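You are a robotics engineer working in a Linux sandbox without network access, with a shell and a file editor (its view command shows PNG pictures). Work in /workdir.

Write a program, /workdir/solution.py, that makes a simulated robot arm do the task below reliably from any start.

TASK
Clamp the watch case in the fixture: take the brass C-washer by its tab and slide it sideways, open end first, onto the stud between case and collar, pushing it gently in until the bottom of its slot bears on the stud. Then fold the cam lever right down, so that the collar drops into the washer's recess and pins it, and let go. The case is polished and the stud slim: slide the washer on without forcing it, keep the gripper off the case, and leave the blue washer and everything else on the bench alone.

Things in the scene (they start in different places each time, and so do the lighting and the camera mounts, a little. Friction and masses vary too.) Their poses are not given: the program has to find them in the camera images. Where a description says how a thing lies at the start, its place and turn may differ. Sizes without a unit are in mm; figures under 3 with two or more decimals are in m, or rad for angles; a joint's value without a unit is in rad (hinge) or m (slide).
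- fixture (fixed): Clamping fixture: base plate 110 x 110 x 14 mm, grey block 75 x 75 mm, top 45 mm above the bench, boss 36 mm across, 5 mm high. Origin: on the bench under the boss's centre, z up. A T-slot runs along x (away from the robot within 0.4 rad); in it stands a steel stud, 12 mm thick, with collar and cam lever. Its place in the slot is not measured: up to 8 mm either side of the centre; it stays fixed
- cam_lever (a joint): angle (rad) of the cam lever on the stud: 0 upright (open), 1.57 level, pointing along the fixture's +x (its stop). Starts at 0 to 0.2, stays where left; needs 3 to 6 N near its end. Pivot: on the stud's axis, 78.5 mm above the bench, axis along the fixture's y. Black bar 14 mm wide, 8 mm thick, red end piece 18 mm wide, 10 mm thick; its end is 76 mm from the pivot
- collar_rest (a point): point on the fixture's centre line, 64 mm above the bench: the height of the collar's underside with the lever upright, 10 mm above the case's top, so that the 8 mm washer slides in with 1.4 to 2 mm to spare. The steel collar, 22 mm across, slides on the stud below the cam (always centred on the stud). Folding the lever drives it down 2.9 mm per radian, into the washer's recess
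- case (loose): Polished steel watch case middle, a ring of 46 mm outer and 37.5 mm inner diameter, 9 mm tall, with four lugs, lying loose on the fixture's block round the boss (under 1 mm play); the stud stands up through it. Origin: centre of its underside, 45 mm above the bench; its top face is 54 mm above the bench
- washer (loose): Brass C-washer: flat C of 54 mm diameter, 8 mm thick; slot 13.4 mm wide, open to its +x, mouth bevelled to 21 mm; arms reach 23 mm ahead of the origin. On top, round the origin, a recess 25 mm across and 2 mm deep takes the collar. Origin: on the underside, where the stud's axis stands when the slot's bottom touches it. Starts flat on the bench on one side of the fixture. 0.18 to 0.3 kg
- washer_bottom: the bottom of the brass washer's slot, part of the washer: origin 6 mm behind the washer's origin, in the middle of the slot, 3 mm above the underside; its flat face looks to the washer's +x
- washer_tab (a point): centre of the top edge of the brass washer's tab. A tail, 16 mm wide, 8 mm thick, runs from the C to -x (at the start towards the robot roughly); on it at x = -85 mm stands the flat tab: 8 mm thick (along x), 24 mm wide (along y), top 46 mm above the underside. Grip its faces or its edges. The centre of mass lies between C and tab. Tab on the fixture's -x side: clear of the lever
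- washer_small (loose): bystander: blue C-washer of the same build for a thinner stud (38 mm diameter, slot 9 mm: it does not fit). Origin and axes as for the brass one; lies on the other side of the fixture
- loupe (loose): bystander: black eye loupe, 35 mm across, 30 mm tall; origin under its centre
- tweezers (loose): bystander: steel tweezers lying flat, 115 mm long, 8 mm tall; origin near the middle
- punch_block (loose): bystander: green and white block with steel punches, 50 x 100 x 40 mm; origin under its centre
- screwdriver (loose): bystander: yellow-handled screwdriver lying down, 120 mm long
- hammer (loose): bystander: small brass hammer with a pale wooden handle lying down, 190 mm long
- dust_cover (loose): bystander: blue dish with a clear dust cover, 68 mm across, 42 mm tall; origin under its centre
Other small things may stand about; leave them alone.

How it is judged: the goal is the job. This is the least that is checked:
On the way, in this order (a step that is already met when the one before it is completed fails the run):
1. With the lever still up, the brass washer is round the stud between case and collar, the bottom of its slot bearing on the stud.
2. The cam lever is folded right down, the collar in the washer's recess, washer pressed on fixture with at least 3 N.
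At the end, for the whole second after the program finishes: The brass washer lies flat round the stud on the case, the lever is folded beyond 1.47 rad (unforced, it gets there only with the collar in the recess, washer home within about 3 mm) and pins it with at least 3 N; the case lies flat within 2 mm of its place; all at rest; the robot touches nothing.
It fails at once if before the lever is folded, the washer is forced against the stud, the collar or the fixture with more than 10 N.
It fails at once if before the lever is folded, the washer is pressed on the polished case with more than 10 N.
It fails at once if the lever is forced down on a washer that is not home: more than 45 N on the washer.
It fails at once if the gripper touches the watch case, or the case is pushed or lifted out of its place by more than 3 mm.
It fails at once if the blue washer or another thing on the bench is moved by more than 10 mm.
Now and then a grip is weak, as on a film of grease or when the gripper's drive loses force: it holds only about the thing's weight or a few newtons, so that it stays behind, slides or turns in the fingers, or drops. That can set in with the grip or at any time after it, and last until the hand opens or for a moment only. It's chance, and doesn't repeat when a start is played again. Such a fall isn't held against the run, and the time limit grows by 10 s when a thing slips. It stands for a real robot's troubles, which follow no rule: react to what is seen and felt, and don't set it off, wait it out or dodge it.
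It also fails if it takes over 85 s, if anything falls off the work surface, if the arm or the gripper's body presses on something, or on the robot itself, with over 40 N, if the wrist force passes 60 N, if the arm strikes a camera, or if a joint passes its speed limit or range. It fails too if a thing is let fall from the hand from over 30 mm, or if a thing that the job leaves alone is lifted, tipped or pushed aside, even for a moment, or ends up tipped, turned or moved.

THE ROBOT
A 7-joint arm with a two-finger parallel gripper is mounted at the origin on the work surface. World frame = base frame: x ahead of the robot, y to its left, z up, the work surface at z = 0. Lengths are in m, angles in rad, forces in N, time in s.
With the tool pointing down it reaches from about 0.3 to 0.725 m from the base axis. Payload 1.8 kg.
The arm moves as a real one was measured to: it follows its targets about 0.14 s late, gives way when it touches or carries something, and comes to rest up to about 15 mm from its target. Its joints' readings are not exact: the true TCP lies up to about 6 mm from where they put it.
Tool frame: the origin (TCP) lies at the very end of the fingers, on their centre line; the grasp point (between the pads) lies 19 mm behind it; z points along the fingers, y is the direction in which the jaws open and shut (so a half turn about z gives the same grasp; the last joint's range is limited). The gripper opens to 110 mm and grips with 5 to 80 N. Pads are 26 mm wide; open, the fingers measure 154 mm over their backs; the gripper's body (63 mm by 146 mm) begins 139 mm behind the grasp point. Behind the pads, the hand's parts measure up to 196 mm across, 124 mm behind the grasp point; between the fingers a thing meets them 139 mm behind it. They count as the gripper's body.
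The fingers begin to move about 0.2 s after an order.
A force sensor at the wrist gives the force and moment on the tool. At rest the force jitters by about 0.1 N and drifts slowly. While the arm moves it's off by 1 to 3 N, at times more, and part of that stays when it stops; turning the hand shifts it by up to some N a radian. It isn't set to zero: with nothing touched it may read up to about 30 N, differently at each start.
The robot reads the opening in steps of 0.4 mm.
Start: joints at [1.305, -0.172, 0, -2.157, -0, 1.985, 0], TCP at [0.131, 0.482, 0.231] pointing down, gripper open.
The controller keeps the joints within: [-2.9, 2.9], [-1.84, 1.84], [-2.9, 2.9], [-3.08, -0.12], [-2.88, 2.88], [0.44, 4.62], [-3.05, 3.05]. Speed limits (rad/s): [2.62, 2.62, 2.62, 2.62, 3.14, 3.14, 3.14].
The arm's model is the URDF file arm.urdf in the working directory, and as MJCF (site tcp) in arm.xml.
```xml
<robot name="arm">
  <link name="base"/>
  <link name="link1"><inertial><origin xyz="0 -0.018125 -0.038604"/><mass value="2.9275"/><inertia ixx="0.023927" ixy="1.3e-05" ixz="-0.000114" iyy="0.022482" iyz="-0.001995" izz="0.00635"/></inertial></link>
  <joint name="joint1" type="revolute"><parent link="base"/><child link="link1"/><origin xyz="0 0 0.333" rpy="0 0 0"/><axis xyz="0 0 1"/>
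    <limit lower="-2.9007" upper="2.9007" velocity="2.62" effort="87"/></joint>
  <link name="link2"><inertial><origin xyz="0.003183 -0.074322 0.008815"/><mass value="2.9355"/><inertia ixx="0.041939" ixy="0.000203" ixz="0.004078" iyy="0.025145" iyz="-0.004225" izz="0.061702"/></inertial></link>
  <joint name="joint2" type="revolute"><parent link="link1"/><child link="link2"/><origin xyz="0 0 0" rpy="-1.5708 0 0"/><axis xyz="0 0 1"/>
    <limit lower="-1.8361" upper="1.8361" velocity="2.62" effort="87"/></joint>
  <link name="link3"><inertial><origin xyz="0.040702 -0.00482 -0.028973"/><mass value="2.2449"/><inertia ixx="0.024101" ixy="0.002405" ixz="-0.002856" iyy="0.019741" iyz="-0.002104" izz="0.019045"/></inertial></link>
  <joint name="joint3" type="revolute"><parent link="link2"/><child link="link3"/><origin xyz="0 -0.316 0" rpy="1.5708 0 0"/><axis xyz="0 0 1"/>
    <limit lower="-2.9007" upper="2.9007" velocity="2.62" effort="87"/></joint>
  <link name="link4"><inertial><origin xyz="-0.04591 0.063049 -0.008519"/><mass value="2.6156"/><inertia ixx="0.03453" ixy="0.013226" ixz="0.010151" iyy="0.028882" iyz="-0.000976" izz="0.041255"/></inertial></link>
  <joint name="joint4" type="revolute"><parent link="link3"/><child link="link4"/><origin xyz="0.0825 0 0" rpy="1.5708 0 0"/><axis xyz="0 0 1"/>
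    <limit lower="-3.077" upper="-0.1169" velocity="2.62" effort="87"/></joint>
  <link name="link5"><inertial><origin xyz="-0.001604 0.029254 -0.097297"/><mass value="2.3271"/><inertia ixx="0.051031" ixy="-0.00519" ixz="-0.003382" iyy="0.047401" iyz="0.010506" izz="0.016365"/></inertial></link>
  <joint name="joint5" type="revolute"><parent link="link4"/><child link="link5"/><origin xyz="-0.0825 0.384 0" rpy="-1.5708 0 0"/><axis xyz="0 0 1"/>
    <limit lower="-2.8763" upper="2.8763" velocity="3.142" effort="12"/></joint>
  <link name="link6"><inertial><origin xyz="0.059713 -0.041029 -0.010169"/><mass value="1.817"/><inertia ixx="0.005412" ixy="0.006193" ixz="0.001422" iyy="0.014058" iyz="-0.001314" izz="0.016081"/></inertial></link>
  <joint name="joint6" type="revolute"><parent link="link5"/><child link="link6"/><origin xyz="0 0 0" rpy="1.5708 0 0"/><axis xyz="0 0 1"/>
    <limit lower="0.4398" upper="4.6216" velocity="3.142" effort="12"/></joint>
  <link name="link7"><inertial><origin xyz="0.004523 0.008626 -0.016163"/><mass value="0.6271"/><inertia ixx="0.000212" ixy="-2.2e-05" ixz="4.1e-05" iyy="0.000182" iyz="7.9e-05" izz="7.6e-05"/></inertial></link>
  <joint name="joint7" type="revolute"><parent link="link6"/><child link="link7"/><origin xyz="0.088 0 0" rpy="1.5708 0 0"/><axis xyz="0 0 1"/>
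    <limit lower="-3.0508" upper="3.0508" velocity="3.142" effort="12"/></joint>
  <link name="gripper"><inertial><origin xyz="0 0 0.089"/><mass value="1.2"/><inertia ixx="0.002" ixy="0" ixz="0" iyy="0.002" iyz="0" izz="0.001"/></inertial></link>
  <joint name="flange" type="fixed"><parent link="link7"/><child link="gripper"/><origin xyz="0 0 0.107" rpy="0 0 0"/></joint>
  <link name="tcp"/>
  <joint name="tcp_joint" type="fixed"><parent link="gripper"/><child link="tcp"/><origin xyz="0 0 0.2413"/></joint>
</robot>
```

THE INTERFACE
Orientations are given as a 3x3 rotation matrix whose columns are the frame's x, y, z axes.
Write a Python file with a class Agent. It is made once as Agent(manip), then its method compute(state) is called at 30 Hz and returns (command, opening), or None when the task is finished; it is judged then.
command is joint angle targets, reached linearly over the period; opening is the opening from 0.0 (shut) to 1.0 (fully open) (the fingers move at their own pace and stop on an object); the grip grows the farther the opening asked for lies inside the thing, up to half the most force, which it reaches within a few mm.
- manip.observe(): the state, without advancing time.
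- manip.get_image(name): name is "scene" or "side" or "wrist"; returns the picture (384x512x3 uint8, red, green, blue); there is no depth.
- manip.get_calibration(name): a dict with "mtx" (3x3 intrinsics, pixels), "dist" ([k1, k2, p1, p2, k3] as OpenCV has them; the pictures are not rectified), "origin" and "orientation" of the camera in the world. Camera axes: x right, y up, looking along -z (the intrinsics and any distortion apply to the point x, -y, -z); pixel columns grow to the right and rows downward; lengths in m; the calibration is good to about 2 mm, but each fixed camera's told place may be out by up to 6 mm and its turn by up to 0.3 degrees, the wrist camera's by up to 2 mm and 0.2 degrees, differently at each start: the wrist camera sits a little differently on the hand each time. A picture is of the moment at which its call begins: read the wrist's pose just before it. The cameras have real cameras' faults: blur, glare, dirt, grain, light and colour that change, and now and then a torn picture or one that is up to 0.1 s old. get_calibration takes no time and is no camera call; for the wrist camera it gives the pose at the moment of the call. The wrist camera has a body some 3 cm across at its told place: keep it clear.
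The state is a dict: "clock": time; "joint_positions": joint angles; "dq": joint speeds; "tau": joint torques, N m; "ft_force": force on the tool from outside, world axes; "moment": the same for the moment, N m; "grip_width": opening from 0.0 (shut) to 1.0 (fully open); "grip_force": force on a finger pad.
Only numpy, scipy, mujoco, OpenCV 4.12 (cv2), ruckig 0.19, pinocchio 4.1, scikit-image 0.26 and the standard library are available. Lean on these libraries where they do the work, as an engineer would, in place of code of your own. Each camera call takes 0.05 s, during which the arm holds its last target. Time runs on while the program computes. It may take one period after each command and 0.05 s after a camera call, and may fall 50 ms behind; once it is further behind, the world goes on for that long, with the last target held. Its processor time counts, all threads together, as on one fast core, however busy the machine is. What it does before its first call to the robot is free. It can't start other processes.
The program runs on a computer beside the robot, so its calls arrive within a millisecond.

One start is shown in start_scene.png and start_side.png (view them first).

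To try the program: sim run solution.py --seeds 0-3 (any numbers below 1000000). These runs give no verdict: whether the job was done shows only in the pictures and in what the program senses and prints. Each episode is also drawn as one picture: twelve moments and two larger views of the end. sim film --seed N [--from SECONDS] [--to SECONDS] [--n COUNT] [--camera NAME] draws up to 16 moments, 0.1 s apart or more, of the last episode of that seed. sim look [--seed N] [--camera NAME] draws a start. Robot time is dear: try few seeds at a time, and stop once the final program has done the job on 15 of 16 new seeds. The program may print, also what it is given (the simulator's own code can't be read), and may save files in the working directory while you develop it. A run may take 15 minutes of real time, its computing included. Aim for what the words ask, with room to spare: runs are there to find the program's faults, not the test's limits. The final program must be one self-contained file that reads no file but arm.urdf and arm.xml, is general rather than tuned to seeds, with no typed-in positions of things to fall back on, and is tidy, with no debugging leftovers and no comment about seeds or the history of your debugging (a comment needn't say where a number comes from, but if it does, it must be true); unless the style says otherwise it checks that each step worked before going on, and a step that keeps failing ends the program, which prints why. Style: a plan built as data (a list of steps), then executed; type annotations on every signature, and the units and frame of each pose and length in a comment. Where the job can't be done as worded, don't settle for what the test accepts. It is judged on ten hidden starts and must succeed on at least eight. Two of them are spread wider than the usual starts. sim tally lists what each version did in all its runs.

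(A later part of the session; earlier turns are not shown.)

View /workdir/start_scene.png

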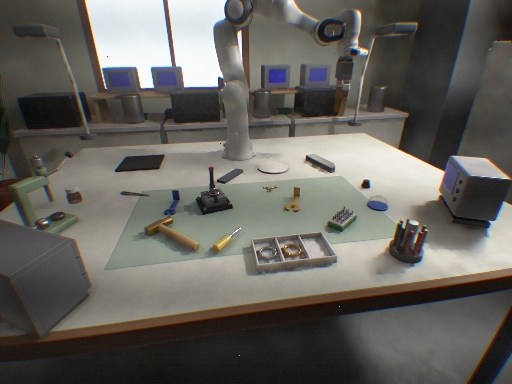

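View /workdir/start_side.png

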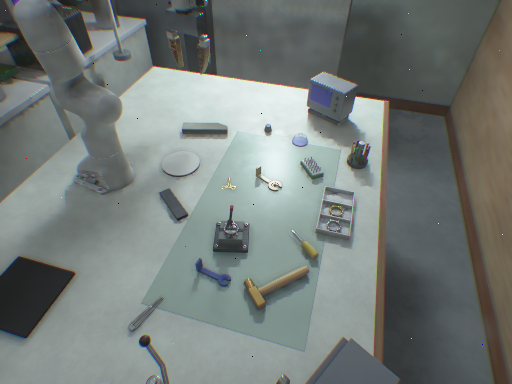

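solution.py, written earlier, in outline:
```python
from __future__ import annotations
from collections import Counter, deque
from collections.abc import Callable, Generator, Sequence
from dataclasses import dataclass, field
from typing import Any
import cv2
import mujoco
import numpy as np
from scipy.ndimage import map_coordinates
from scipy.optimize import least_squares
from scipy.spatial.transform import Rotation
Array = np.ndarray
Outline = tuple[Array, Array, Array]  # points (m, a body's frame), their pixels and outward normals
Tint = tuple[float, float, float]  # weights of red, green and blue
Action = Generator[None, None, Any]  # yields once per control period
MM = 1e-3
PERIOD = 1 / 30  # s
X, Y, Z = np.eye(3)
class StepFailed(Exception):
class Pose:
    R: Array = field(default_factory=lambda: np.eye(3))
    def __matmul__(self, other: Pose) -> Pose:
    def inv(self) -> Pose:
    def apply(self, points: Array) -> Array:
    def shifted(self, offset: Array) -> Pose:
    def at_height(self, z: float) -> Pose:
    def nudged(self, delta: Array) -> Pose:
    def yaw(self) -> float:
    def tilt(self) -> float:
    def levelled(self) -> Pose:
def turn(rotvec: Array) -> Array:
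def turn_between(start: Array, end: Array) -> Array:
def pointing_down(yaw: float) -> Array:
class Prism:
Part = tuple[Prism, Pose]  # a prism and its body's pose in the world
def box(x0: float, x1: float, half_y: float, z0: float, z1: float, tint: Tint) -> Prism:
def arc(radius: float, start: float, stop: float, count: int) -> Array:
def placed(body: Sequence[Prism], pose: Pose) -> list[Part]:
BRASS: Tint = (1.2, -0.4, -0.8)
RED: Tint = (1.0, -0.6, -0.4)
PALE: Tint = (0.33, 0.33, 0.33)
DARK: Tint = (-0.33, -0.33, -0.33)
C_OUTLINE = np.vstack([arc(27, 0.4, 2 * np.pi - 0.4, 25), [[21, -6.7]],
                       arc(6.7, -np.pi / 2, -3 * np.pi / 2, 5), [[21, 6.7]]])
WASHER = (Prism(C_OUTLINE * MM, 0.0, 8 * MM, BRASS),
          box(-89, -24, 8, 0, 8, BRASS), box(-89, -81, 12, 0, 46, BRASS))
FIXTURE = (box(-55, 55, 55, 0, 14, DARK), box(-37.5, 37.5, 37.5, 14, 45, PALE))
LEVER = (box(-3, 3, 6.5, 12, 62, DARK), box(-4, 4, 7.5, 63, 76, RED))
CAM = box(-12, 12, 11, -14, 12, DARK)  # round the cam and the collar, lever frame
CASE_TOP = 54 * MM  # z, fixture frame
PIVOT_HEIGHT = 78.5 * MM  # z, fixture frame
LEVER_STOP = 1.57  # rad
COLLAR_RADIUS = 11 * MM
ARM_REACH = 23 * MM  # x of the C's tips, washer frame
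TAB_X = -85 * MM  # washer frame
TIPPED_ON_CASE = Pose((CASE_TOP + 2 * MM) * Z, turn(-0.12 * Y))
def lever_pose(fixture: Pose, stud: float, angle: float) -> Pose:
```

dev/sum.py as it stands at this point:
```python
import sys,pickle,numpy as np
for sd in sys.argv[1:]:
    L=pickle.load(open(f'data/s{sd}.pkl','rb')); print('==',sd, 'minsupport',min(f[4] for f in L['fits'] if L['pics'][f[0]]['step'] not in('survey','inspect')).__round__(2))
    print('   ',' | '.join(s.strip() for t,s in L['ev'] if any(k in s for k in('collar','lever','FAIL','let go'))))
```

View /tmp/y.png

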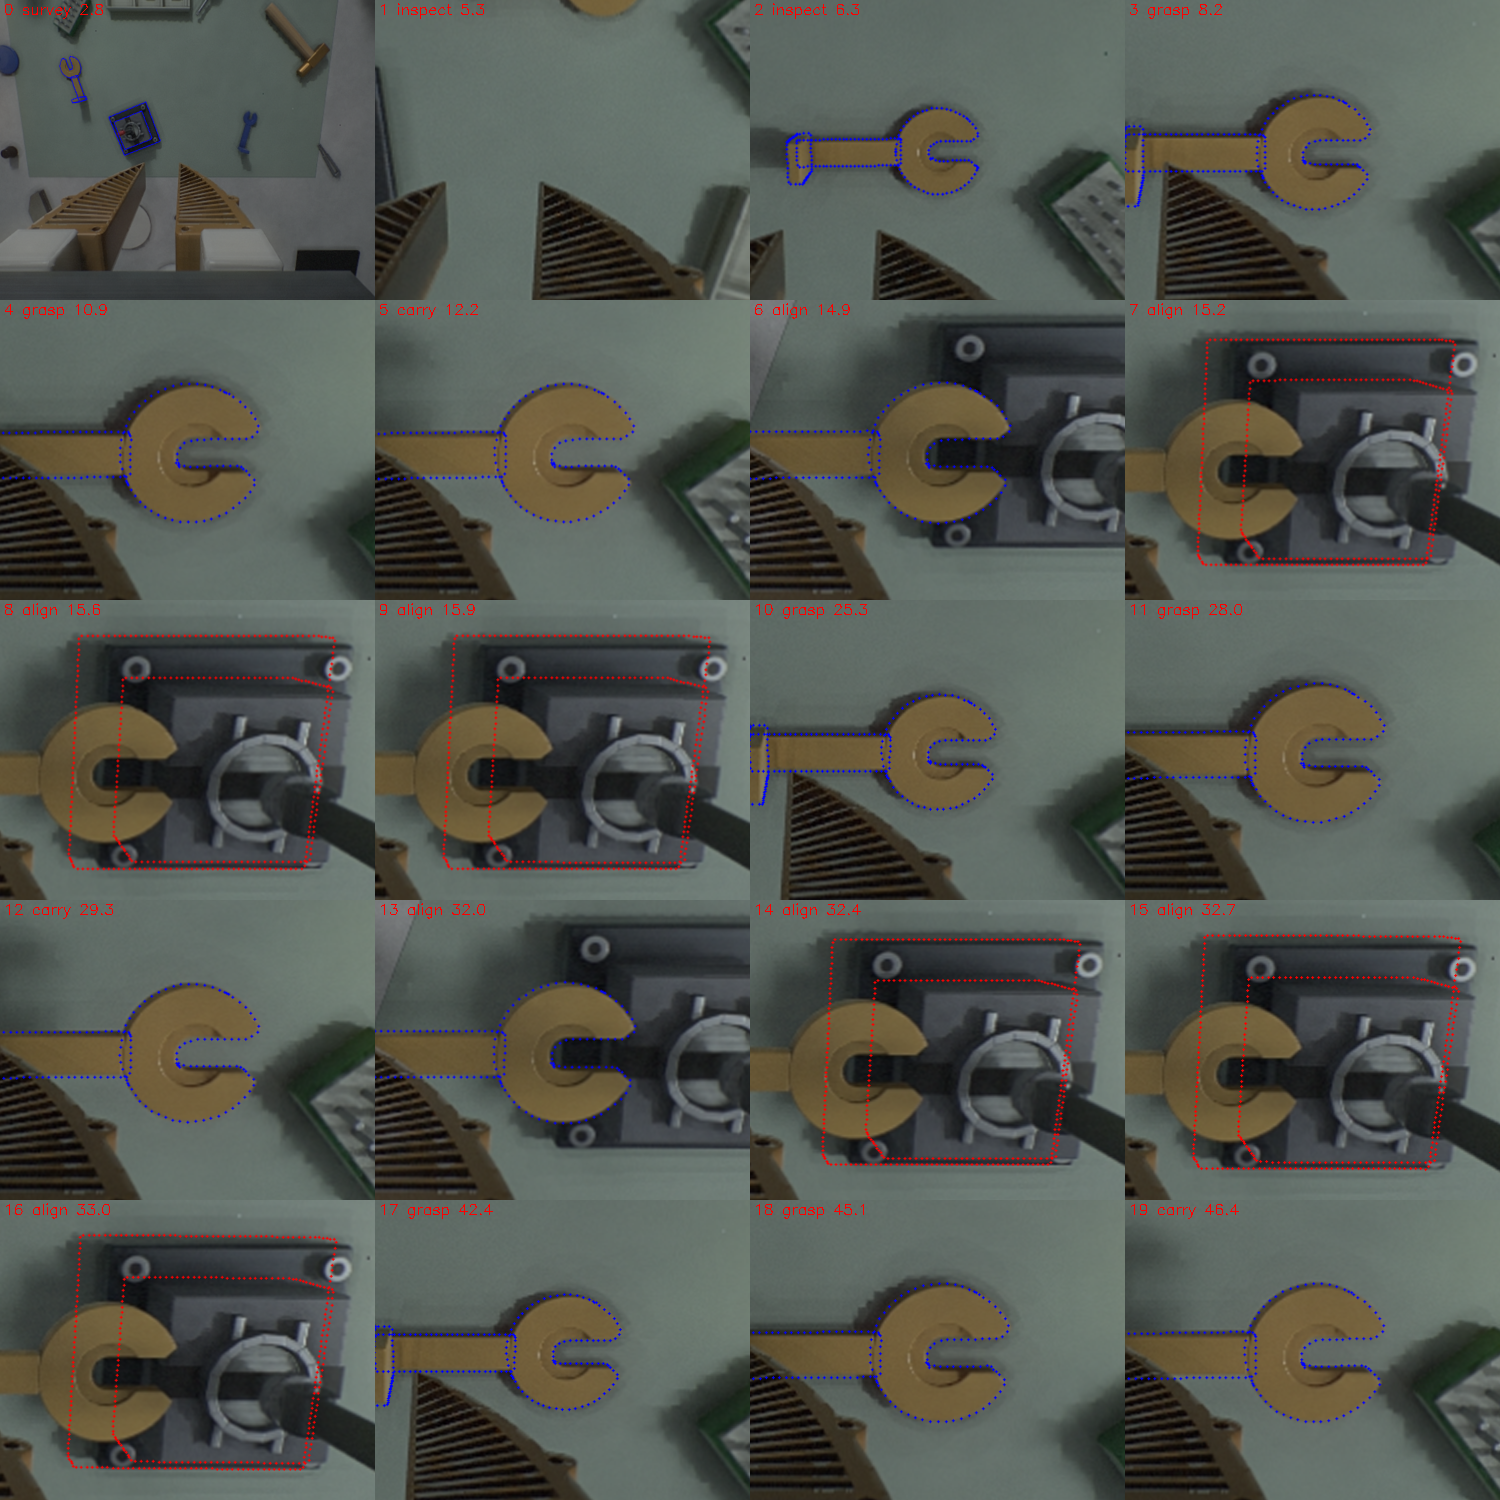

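```bash
cd /workdir; cat > dev/fx.py <<'E'
import sys; sys.path.insert(0,'.')
import pickle, solution as S
from solution import *
from scipy.optimize import differential_evolution
np.set_printoptions(precision=1,suppress=True,linewidth=200); cv2.setNumThreads(1)
def V(p): return View(p['img'],p['cal'],Pose(*p['tcp']),p['gap'])
def screws(c,r,z0,z1): return tuple(Prism((arc(r,0,2*np.pi*11/12,12)+[sx*c,sy*c])*MM,z0*MM,z1*MM,PALE) for sx in(-1,1) for sy in(-1,1))
def halves(h): return tuple(Prism(np.array([[-37.5,a],[37.5,a],[37.5,b],[-37.5,b]])*MM,.045,.045,PALE) for a,b in((-37.5,-h),(h,37.5)))
if __name__=='__main__':
  D=[];out=[]
  for sd in (0,2,4,5,6,7,8):
    L=pickle.load(open(f'data/s{sd}.pkl','rb'))
    for k,n,p,R,s in L['fits']:
        if n=='F' and s>.8 and k>0: D.append((V(L['pics'][k]),Pose(p,R)))
  print(len(D))
  def cost(body): return -np.mean([edge_evidence(v,PALE,*silhouette(v,b,P)[1:]).mean() for v,P in D for b in body])
  r=differential_evolution(lambda x:cost(screws(x[0],x[1],x[2],x[2])),[(42,48),(5,8),(14,22)],popsize=6,maxiter=15,seed=0,polish=False); print(r.x,r.fun)
  print([(h,round(cost(halves(h)),2)) for h in (5.5,6,6.5,7,7.5,8)])
E
python dev/fx.py
```

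```text
13
[45.5  6.3 19.2] -5.238617897033691
[(5.5, np.float32(-2.93)), (6, np.float32(-2.95)), (6.5, np.float32(-2.98)), (7, np.float32(-3.04)), (7.5, np.float32(-3.09)), (8, np.float32(-3.06))]
```

```bash
cd /workdir; cat > dev/fx2.py <<'E'
from fx import *
plate,block=FIXTURE[:2]
ring=Prism(arc(23,0,2*np.pi*23/24,24)*MM,.054,.054,PALE)
var={'old':(plate,block),'scr':(plate,*screws(45.3,6.3,19,19),block),'scr+top':(plate,*screws(45.3,6.3,19,19),*halves(7.5)),'both':(plate,*screws(45.3,6.3,19,19),Prism(block.outline,block.bottom,block.top,(.33,.33,.34)),*halves(7.5))}
var.pop('both'); var['scr+top+ring']=var['scr+top']+(ring,)
rg=np.random.default_rng(0); out=[]
for sd in (0,1,2,4,5,6,7,8):
    L=pickle.load(open(f'data/s{sd}.pkl','rb')); F0=[Pose(f[2],f[3]) for f in L['fits'] if f[1]=='F'][0].at_height(0)
    ks=[f[0] for f in L['fits'] if f[1]=='F']; ks=ks[:2]+ks[-1:]
    for k in ks:
        v=V(L['pics'][k]); W=min([f for f in L['fits'] if f[1]=='W'],key=lambda f:abs(f[0]-k))
        bl=placed((CAM,*LEVER),lever_pose(F0,0,1.57 if 'clamp' in L['pics'][k]['step'] else .1))+placed(WASHER,Pose(W[2],W[3])); line=f'{sd} {k:2d} '
        for n,b in var.items():
            fs=[fit_body([v],b,F0.nudged(np.r_[rg.uniform(-.005,.005,2),0,0,0,rg.normal(0,.01)]),LEVEL,bl) for _ in range(4)]
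            P=np.array([(F0.inv()@v.settle(f.pose,0,CASE_TOP)).p[:2]*1e3 for f in fs])
            line+='| %s %.2f %s sd%.1f z%.0f '%(n[-4:],min(f.support for f in fs),np.median(P,0),P.std(0).max(),fs[0].pose.p[2]*1e3)
            if n=='scr+top' and k:
                im=cv2.resize(v.image[...,::-1].astype(np.uint8),None,fx=2,fy=2,interpolation=cv2.INTER_CUBIC)
                for o in visible_outlines(v,placed(b,fs[0].pose),bl):
                    for u in o[1]: cv2.circle(im,tuple(np.int32((u+.5)*2)),1,(0,255,255),-1)
                out.append(cv2.getRectSubPix(im,(375,300),tuple(map(float,v.project(fs[0].pose.p+.02*Z)*2))))
        print(line)
cv2.imwrite('/tmp/y.png',np.vstack([np.hstack(out[i:i+4]) for i in range(0,16,4)]))
E
python dev/fx2.py
```

View /tmp/y.png

```text
0  0 | old 0.94 [-0.1  0.5] sd0.0 z-2 | scr 0.96 [-0.1  0.5] sd0.0 z-3 | +top 0.86 [-0.1  0.7] sd0.0 z-1 | ring 0.87 [-0.1  0.8] sd0.0 z-1 
0  0 | old 0.94 [-0.1  0.5] sd0.0 z-2 | scr 0.96 [-0.1  0.5] sd0.0 z-3 | +top 0.86 [-0.1  0.7] sd0.0 z-1 | ring 0.87 [-0.1  0.8] sd0.0 z-1 
0  9 | old 0.96 [ 5.9 -5.8] sd0.0 z-2 | scr 0.96 [ 5.9 -5.8] sd0.0 z-2 | +top 0.84 [ 5.8 -5.7] sd0.0 z-1 | ring 0.84 [ 5.8 -5.7] sd0.0 z-1 
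1  0 | old 0.89 [ 0.  -0.2] sd0.0 z-1 | scr 0.90 [ 0.  -0.3] sd0.0 z-1 | +top 0.97 [-0.  -0.5] sd0.0 z-0 | ring 0.98 [-0.  -0.5] sd0.0 z-0 
1  0 | old 0.89 [ 0.  -0.2] sd0.0 z-1 | scr 0.90 [ 0.  -0.3] sd0.0 z-1 | +top 0.97 [-0.  -0.5] sd0.0 z-0 | ring 0.98 [-0.  -0.5] sd0.0 z-0 
1 23 | old 0.41 [ -6.8 -10.5] sd6.0 z2 | scr 0.64 [ -1.6 -11.5] sd0.0 z-2 | +top 0.76 [ -1.4 -11.6] sd0.0 z-2 | ring 0.78 [ -1.5 -11.6] sd0.0 z-2 
2  0 | old 0.99 [-0.6 -0. ] sd0.0 z-3 | scr 1.00 [-0.6  0. ] sd0.0 z-3 | +top 0.92 [-0.8 -0. ] sd0.0 z-2 | ring 0.93 [-0.8 -0. ] sd0.0 z-2 
2  0 | old 0.99 [-0.6 -0. ] sd0.0 z-3 | scr 1.00 [-0.6  0. ] sd0.0 z-3 | +top 0.92 [-0.8 -0. ] sd0.0 z-2 | ring 0.93 [-0.8 -0. ] sd0.0 z-2 
2  9 | old 1.00 [ 3.1 -3.4] sd0.0 z-3 | scr 1.00 [ 3.1 -3.5] sd0.0 z-3 | +top 0.83 [ 3.  -3.4] sd0.0 z-2 | ring 0.83 [ 3.  -3.4] sd0.0 z-2 
4  0 | old 0.92 [-0. -0.] sd0.0 z-1 | scr 0.93 [-0.1  0. ] sd0.0 z-2 | +top 0.93 [-0.1 -0. ] sd0.0 z-2 | ring 0.93 [-0.1 -0. ] sd0.0 z-2 
4  0 | old 0.92 [-0. -0.] sd0.0 z-1 | scr 0.93 [-0.1  0. ] sd0.0 z-2 | +top 0.93 [-0.1 -0. ] sd0.0 z-2 | ring 0.93 [-0.1 -0. ] sd0.0 z-2 
4  9 | old 1.00 [ 2. -4.] sd0.0 z-4 | scr 1.00 [ 2.  -4.1] sd0.0 z-4 | +top 0.83 [ 2.  -3.9] sd0.0 z-4 | ring 0.83 [ 2.  -3.9] sd0.0 z-4 
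5  0 | old 0.82 [-1.  -1.5] sd0.0 z-7 | scr 0.84 [-1.1 -1.5] sd0.0 z-6 | +top 0.88 [-1.3 -1.7] sd0.0 z-3 | ring 0.89 [-1.4 -1.7] sd0.0 z-3 
5  0 | old 0.82 [-1.  -1.5] sd0.0 z-7 | scr 0.84 [-1.1 -1.5] sd0.0 z-6 | +top 0.88 [-1.3 -1.7] sd0.0 z-3 | ring 0.89 [-1.4 -1.7] sd0.0 z-3 
5  9 | old 0.92 [-2.7 -3.7] sd0.0 z-3 | scr 0.94 [-2.7 -3.7] sd0.0 z-3 | +top 0.79 [-2.8 -3.6] sd0.0 z-3 | ring 0.79 [-2.8 -3.6] sd0.0 z-3 
6  0 | old 0.93 [-0.4 -0.6] sd0.0 z-3 | scr 0.94 [-0.5 -0.7] sd0.0 z-2 | +top 0.89 [-0.6 -0.9] sd0.0 z-1 | ring 0.91 [-0.6 -0.9] sd0.0 z-1 
6  0 | old 0.93 [-0.4 -0.6] sd0.0 z-3 | scr 0.94 [-0.5 -0.7] sd0.0 z-2 | +top 0.89 [-0.6 -0.9] sd0.0 z-1 | ring 0.91 [-0.6 -0.9] sd0.0 z-1 
6  9 | old 0.98 [ 0.4 -6. ] sd0.0 z-1 | scr 0.99 [ 0.4 -6. ] sd0.0 z-0 | +top 0.82 [ 0.3 -5.8] sd0.0 z0 | ring 0.82 [ 0.3 -5.8] sd0.0 z0 
7  0 | old 0.89 [ 0.4 -0.2] sd0.0 z-3 | scr 0.90 [ 0.5 -0.2] sd0.0 z-2 | +top 0.90 [ 0.8 -0.3] sd0.0 z0 | ring 0.90 [ 0.8 -0.3] sd0.0 z0 
7  0 | old 0.89 [ 0.4 -0.2] sd0.0 z-3 | scr 0.90 [ 0.5 -0.2] sd0.0 z-2 | +top 0.90 [ 0.8 -0.3] sd0.0 z0 | ring 0.90 [ 0.8 -0.3] sd0.0 z0 
7  9 | old 0.99 [ 2.8 -6.1] sd0.0 z-3 | scr 0.99 [ 2.9 -6.1] sd0.0 z-2 | +top 0.84 [ 2.8 -6.1] sd0.0 z-2 | ring 0.84 [ 2.8 -6.1] sd0.0 z-2 
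8  0 | old 0.99 [-0.4 -0.1] sd0.0 z-3 | scr 0.99 [-0.5 -0.1] sd0.0 z-3 | +top 0.99 [-0.7 -0.1] sd0.0 z-1 | ring 0.99 [-0.7 -0.1] sd0.0 z-1 
8  0 | old 0.99 [-0.4 -0.1] sd0.0 z-3 | scr 0.99 [-0.5 -0.1] sd0.0 z-3 | +top 0.99 [-0.7 -0.1] sd0.0 z-1 | ring 0.99 [-0.7 -0.1] sd0.0 z-1 
8  9 | old 0.92 [ 0.3 -5.2] sd0.0 z-1 | scr 0.93 [ 0.4 -5.2] sd0.0 z-1 | +top 0.76 [ 0.2 -5.1] sd0.0 z-0 | ring 0.76 [ 0.2 -5.1] sd0.0 z-0 
Traceback (most recent call last):
  File "/workdir/dev/fx2.py", line 23, in <module>
    cv2.imwrite('/tmp/y.png',np.vstack([np.hstack(out[i:i+4]) for i in range(0,16,4)]))
                                        ~~~~~~~~~^^^^^^^^^^^^
ValueError: need at least one array to concatenate
```

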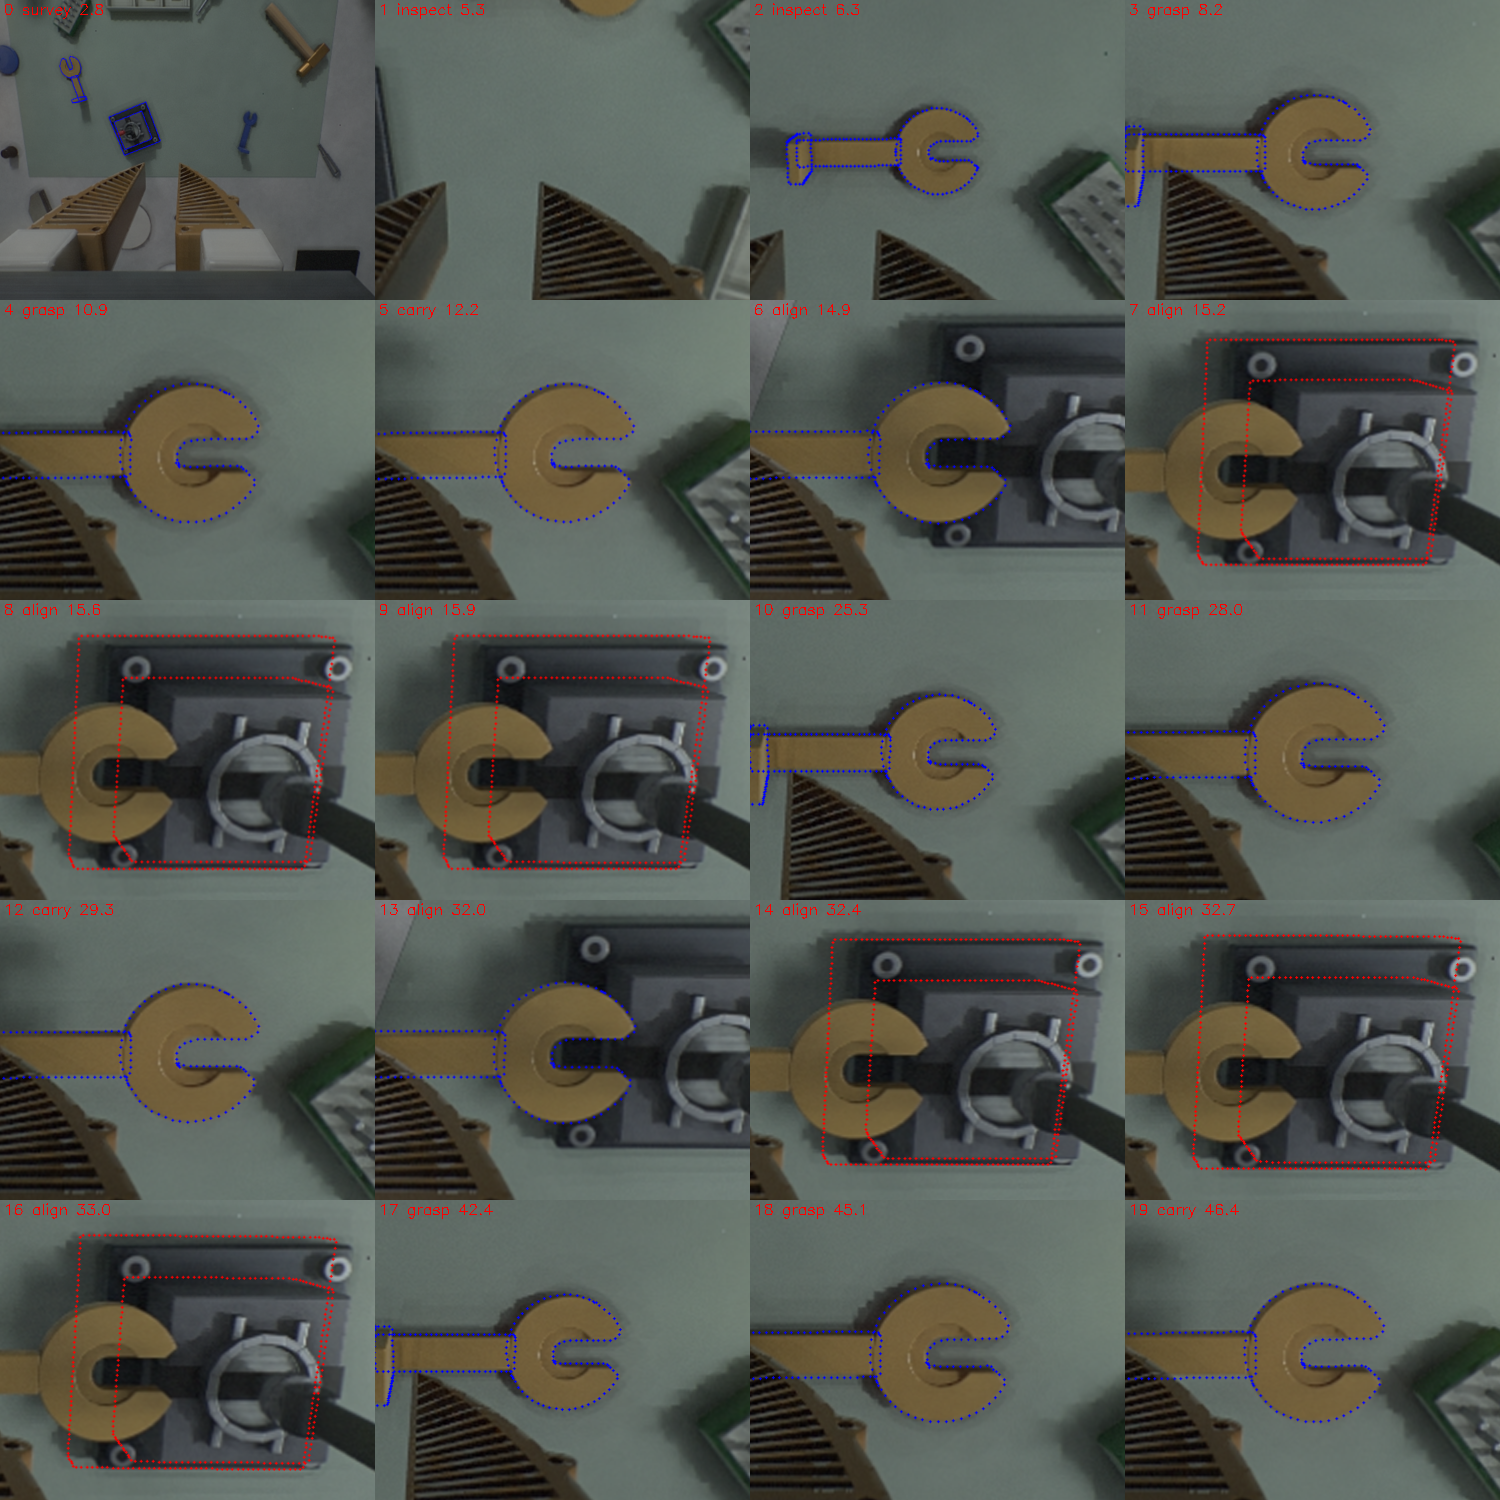

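```bash
cd /workdir; sed -i "s/ks=ks\[:2\]+ks\[-1:\]/ks=sorted(set(ks)-{0}); ks=ks[:1]+ks[-1:]/; s/min(\[f for f in L\['fits'\] if f\[1\]=='W'\],key=lambda f:abs(f\[0\]-k))/[f for f in L['fits'] if f[1]=='W' and f[0]<k][-1]/" dev/fx2.py; python dev/fx2.py
```

View /tmp/y.png

```text
0  6 | old 0.90 [ 6.4 -8. ] sd0.0 z-3 | scr 0.91 [ 6.5 -8. ] sd0.0 z-2 | +top 0.81 [ 6.3 -8. ] sd0.0 z-2 | ring 0.83 [ 6.3 -8. ] sd0.0 z-2 
0  9 | old 0.96 [ 5.9 -5.8] sd0.0 z-2 | scr 0.96 [ 5.9 -5.8] sd0.0 z-2 | +top 0.84 [ 5.8 -5.7] sd0.0 z-1 | ring 0.84 [ 5.8 -5.7] sd0.0 z-1 
1  7 | old 0.56 [ -7.1 -11.5] sd5.5 z-1 | scr 0.68 [ -1.5 -11.6] sd0.0 z-1 | +top 0.76 [ -1.2 -11.7] sd0.0 z-1 | ring 0.78 [ -1.3 -11.7] sd0.0 z-1 
1 23 | old 0.51 [-11.9 -10. ] sd4.4 z8 | scr 0.64 [ -1.6 -11.5] sd0.0 z-2 | +top 0.76 [ -1.4 -11.6] sd0.0 z-2 | ring 0.78 [ -1.5 -11.6] sd0.0 z-2 
2  6 | old 0.90 [ 3.5 -5.8] sd0.0 z-3 | scr 0.89 [ 3.6 -5.8] sd0.0 z-3 | +top 0.79 [ 3.4 -5.8] sd0.0 z-2 | ring 0.81 [ 3.4 -5.8] sd0.0 z-2 
2  9 | old 1.00 [ 3.1 -3.4] sd0.0 z-3 | scr 1.00 [ 3.1 -3.5] sd0.0 z-3 | +top 0.83 [ 3.  -3.4] sd0.0 z-2 | ring 0.83 [ 3.  -3.4] sd0.0 z-2 
4  6 | old 0.91 [ 1.9 -6. ] sd0.0 z-5 | scr 0.89 [ 2. -6.] sd0.0 z-4 | +top 0.82 [ 1.8 -6. ] sd0.0 z-4 | ring 0.83 [ 1.8 -6. ] sd0.0 z-4 
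4  9 | old 1.00 [ 2. -4.] sd0.0 z-4 | scr 1.00 [ 2.  -4.1] sd0.0 z-4 | +top 0.83 [ 2.  -3.9] sd0.0 z-4 | ring 0.83 [ 2.  -3.9] sd0.0 z-4 
5  6 | old 0.76 [-2.2 -5.9] sd0.0 z-3 | scr 0.77 [-2.2 -5.9] sd0.0 z-3 | +top 0.71 [-1.9 -5.9] sd0.0 z-3 | ring 0.73 [-2.  -5.8] sd0.0 z-3 
5  9 | old 0.92 [-2.7 -3.7] sd0.0 z-3 | scr 0.94 [-2.7 -3.7] sd0.0 z-3 | +top 0.79 [-2.8 -3.6] sd0.0 z-3 | ring 0.79 [-2.8 -3.6] sd0.0 z-3 
6  6 | old 0.90 [ 1.6 -8.3] sd0.0 z-1 | scr 0.91 [ 1.7 -8.3] sd0.0 z-1 | +top 0.82 [ 1.6 -8.3] sd0.0 z-0 | ring 0.84 [ 1.6 -8.3] sd0.0 z-1 
6  9 | old 0.98 [ 0.4 -6. ] sd0.0 z-1 | scr 0.99 [ 0.4 -6. ] sd0.0 z-0 | +top 0.82 [ 0.3 -5.8] sd0.0 z0 | ring 0.82 [ 0.3 -5.8] sd0.0 z0 
7  6 | old 0.90 [ 3.5 -8.1] sd0.0 z-2 | scr 0.89 [ 3.5 -8.1] sd0.0 z-2 | +top 0.81 [ 3.3 -8.1] sd0.0 z-2 | ring 0.84 [ 3.3 -8.1] sd0.0 z-2 
7  9 | old 0.99 [ 2.8 -6.1] sd0.0 z-3 | scr 0.99 [ 2.9 -6.1] sd0.0 z-2 | +top 0.84 [ 2.8 -6.1] sd0.0 z-2 | ring 0.84 [ 2.8 -6.1] sd0.0 z-2 
8  6 | old 0.87 [ 0.9 -7.9] sd0.0 z-1 | scr 0.89 [ 1.  -7.9] sd0.0 z-1 | +top 0.76 [ 0.9 -7.9] sd0.0 z-0 | ring 0.78 [ 0.8 -7.9] sd0.0 z-0 
8  9 | old 0.92 [ 0.3 -5.2] sd0.0 z-1 | scr 0.93 [ 0.4 -5.2] sd0.0 z-1 | +top 0.76 [ 0.2 -5.1] sd0.0 z-0 | ring 0.76 [ 0.2 -5.1] sd0.0 z-0
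```

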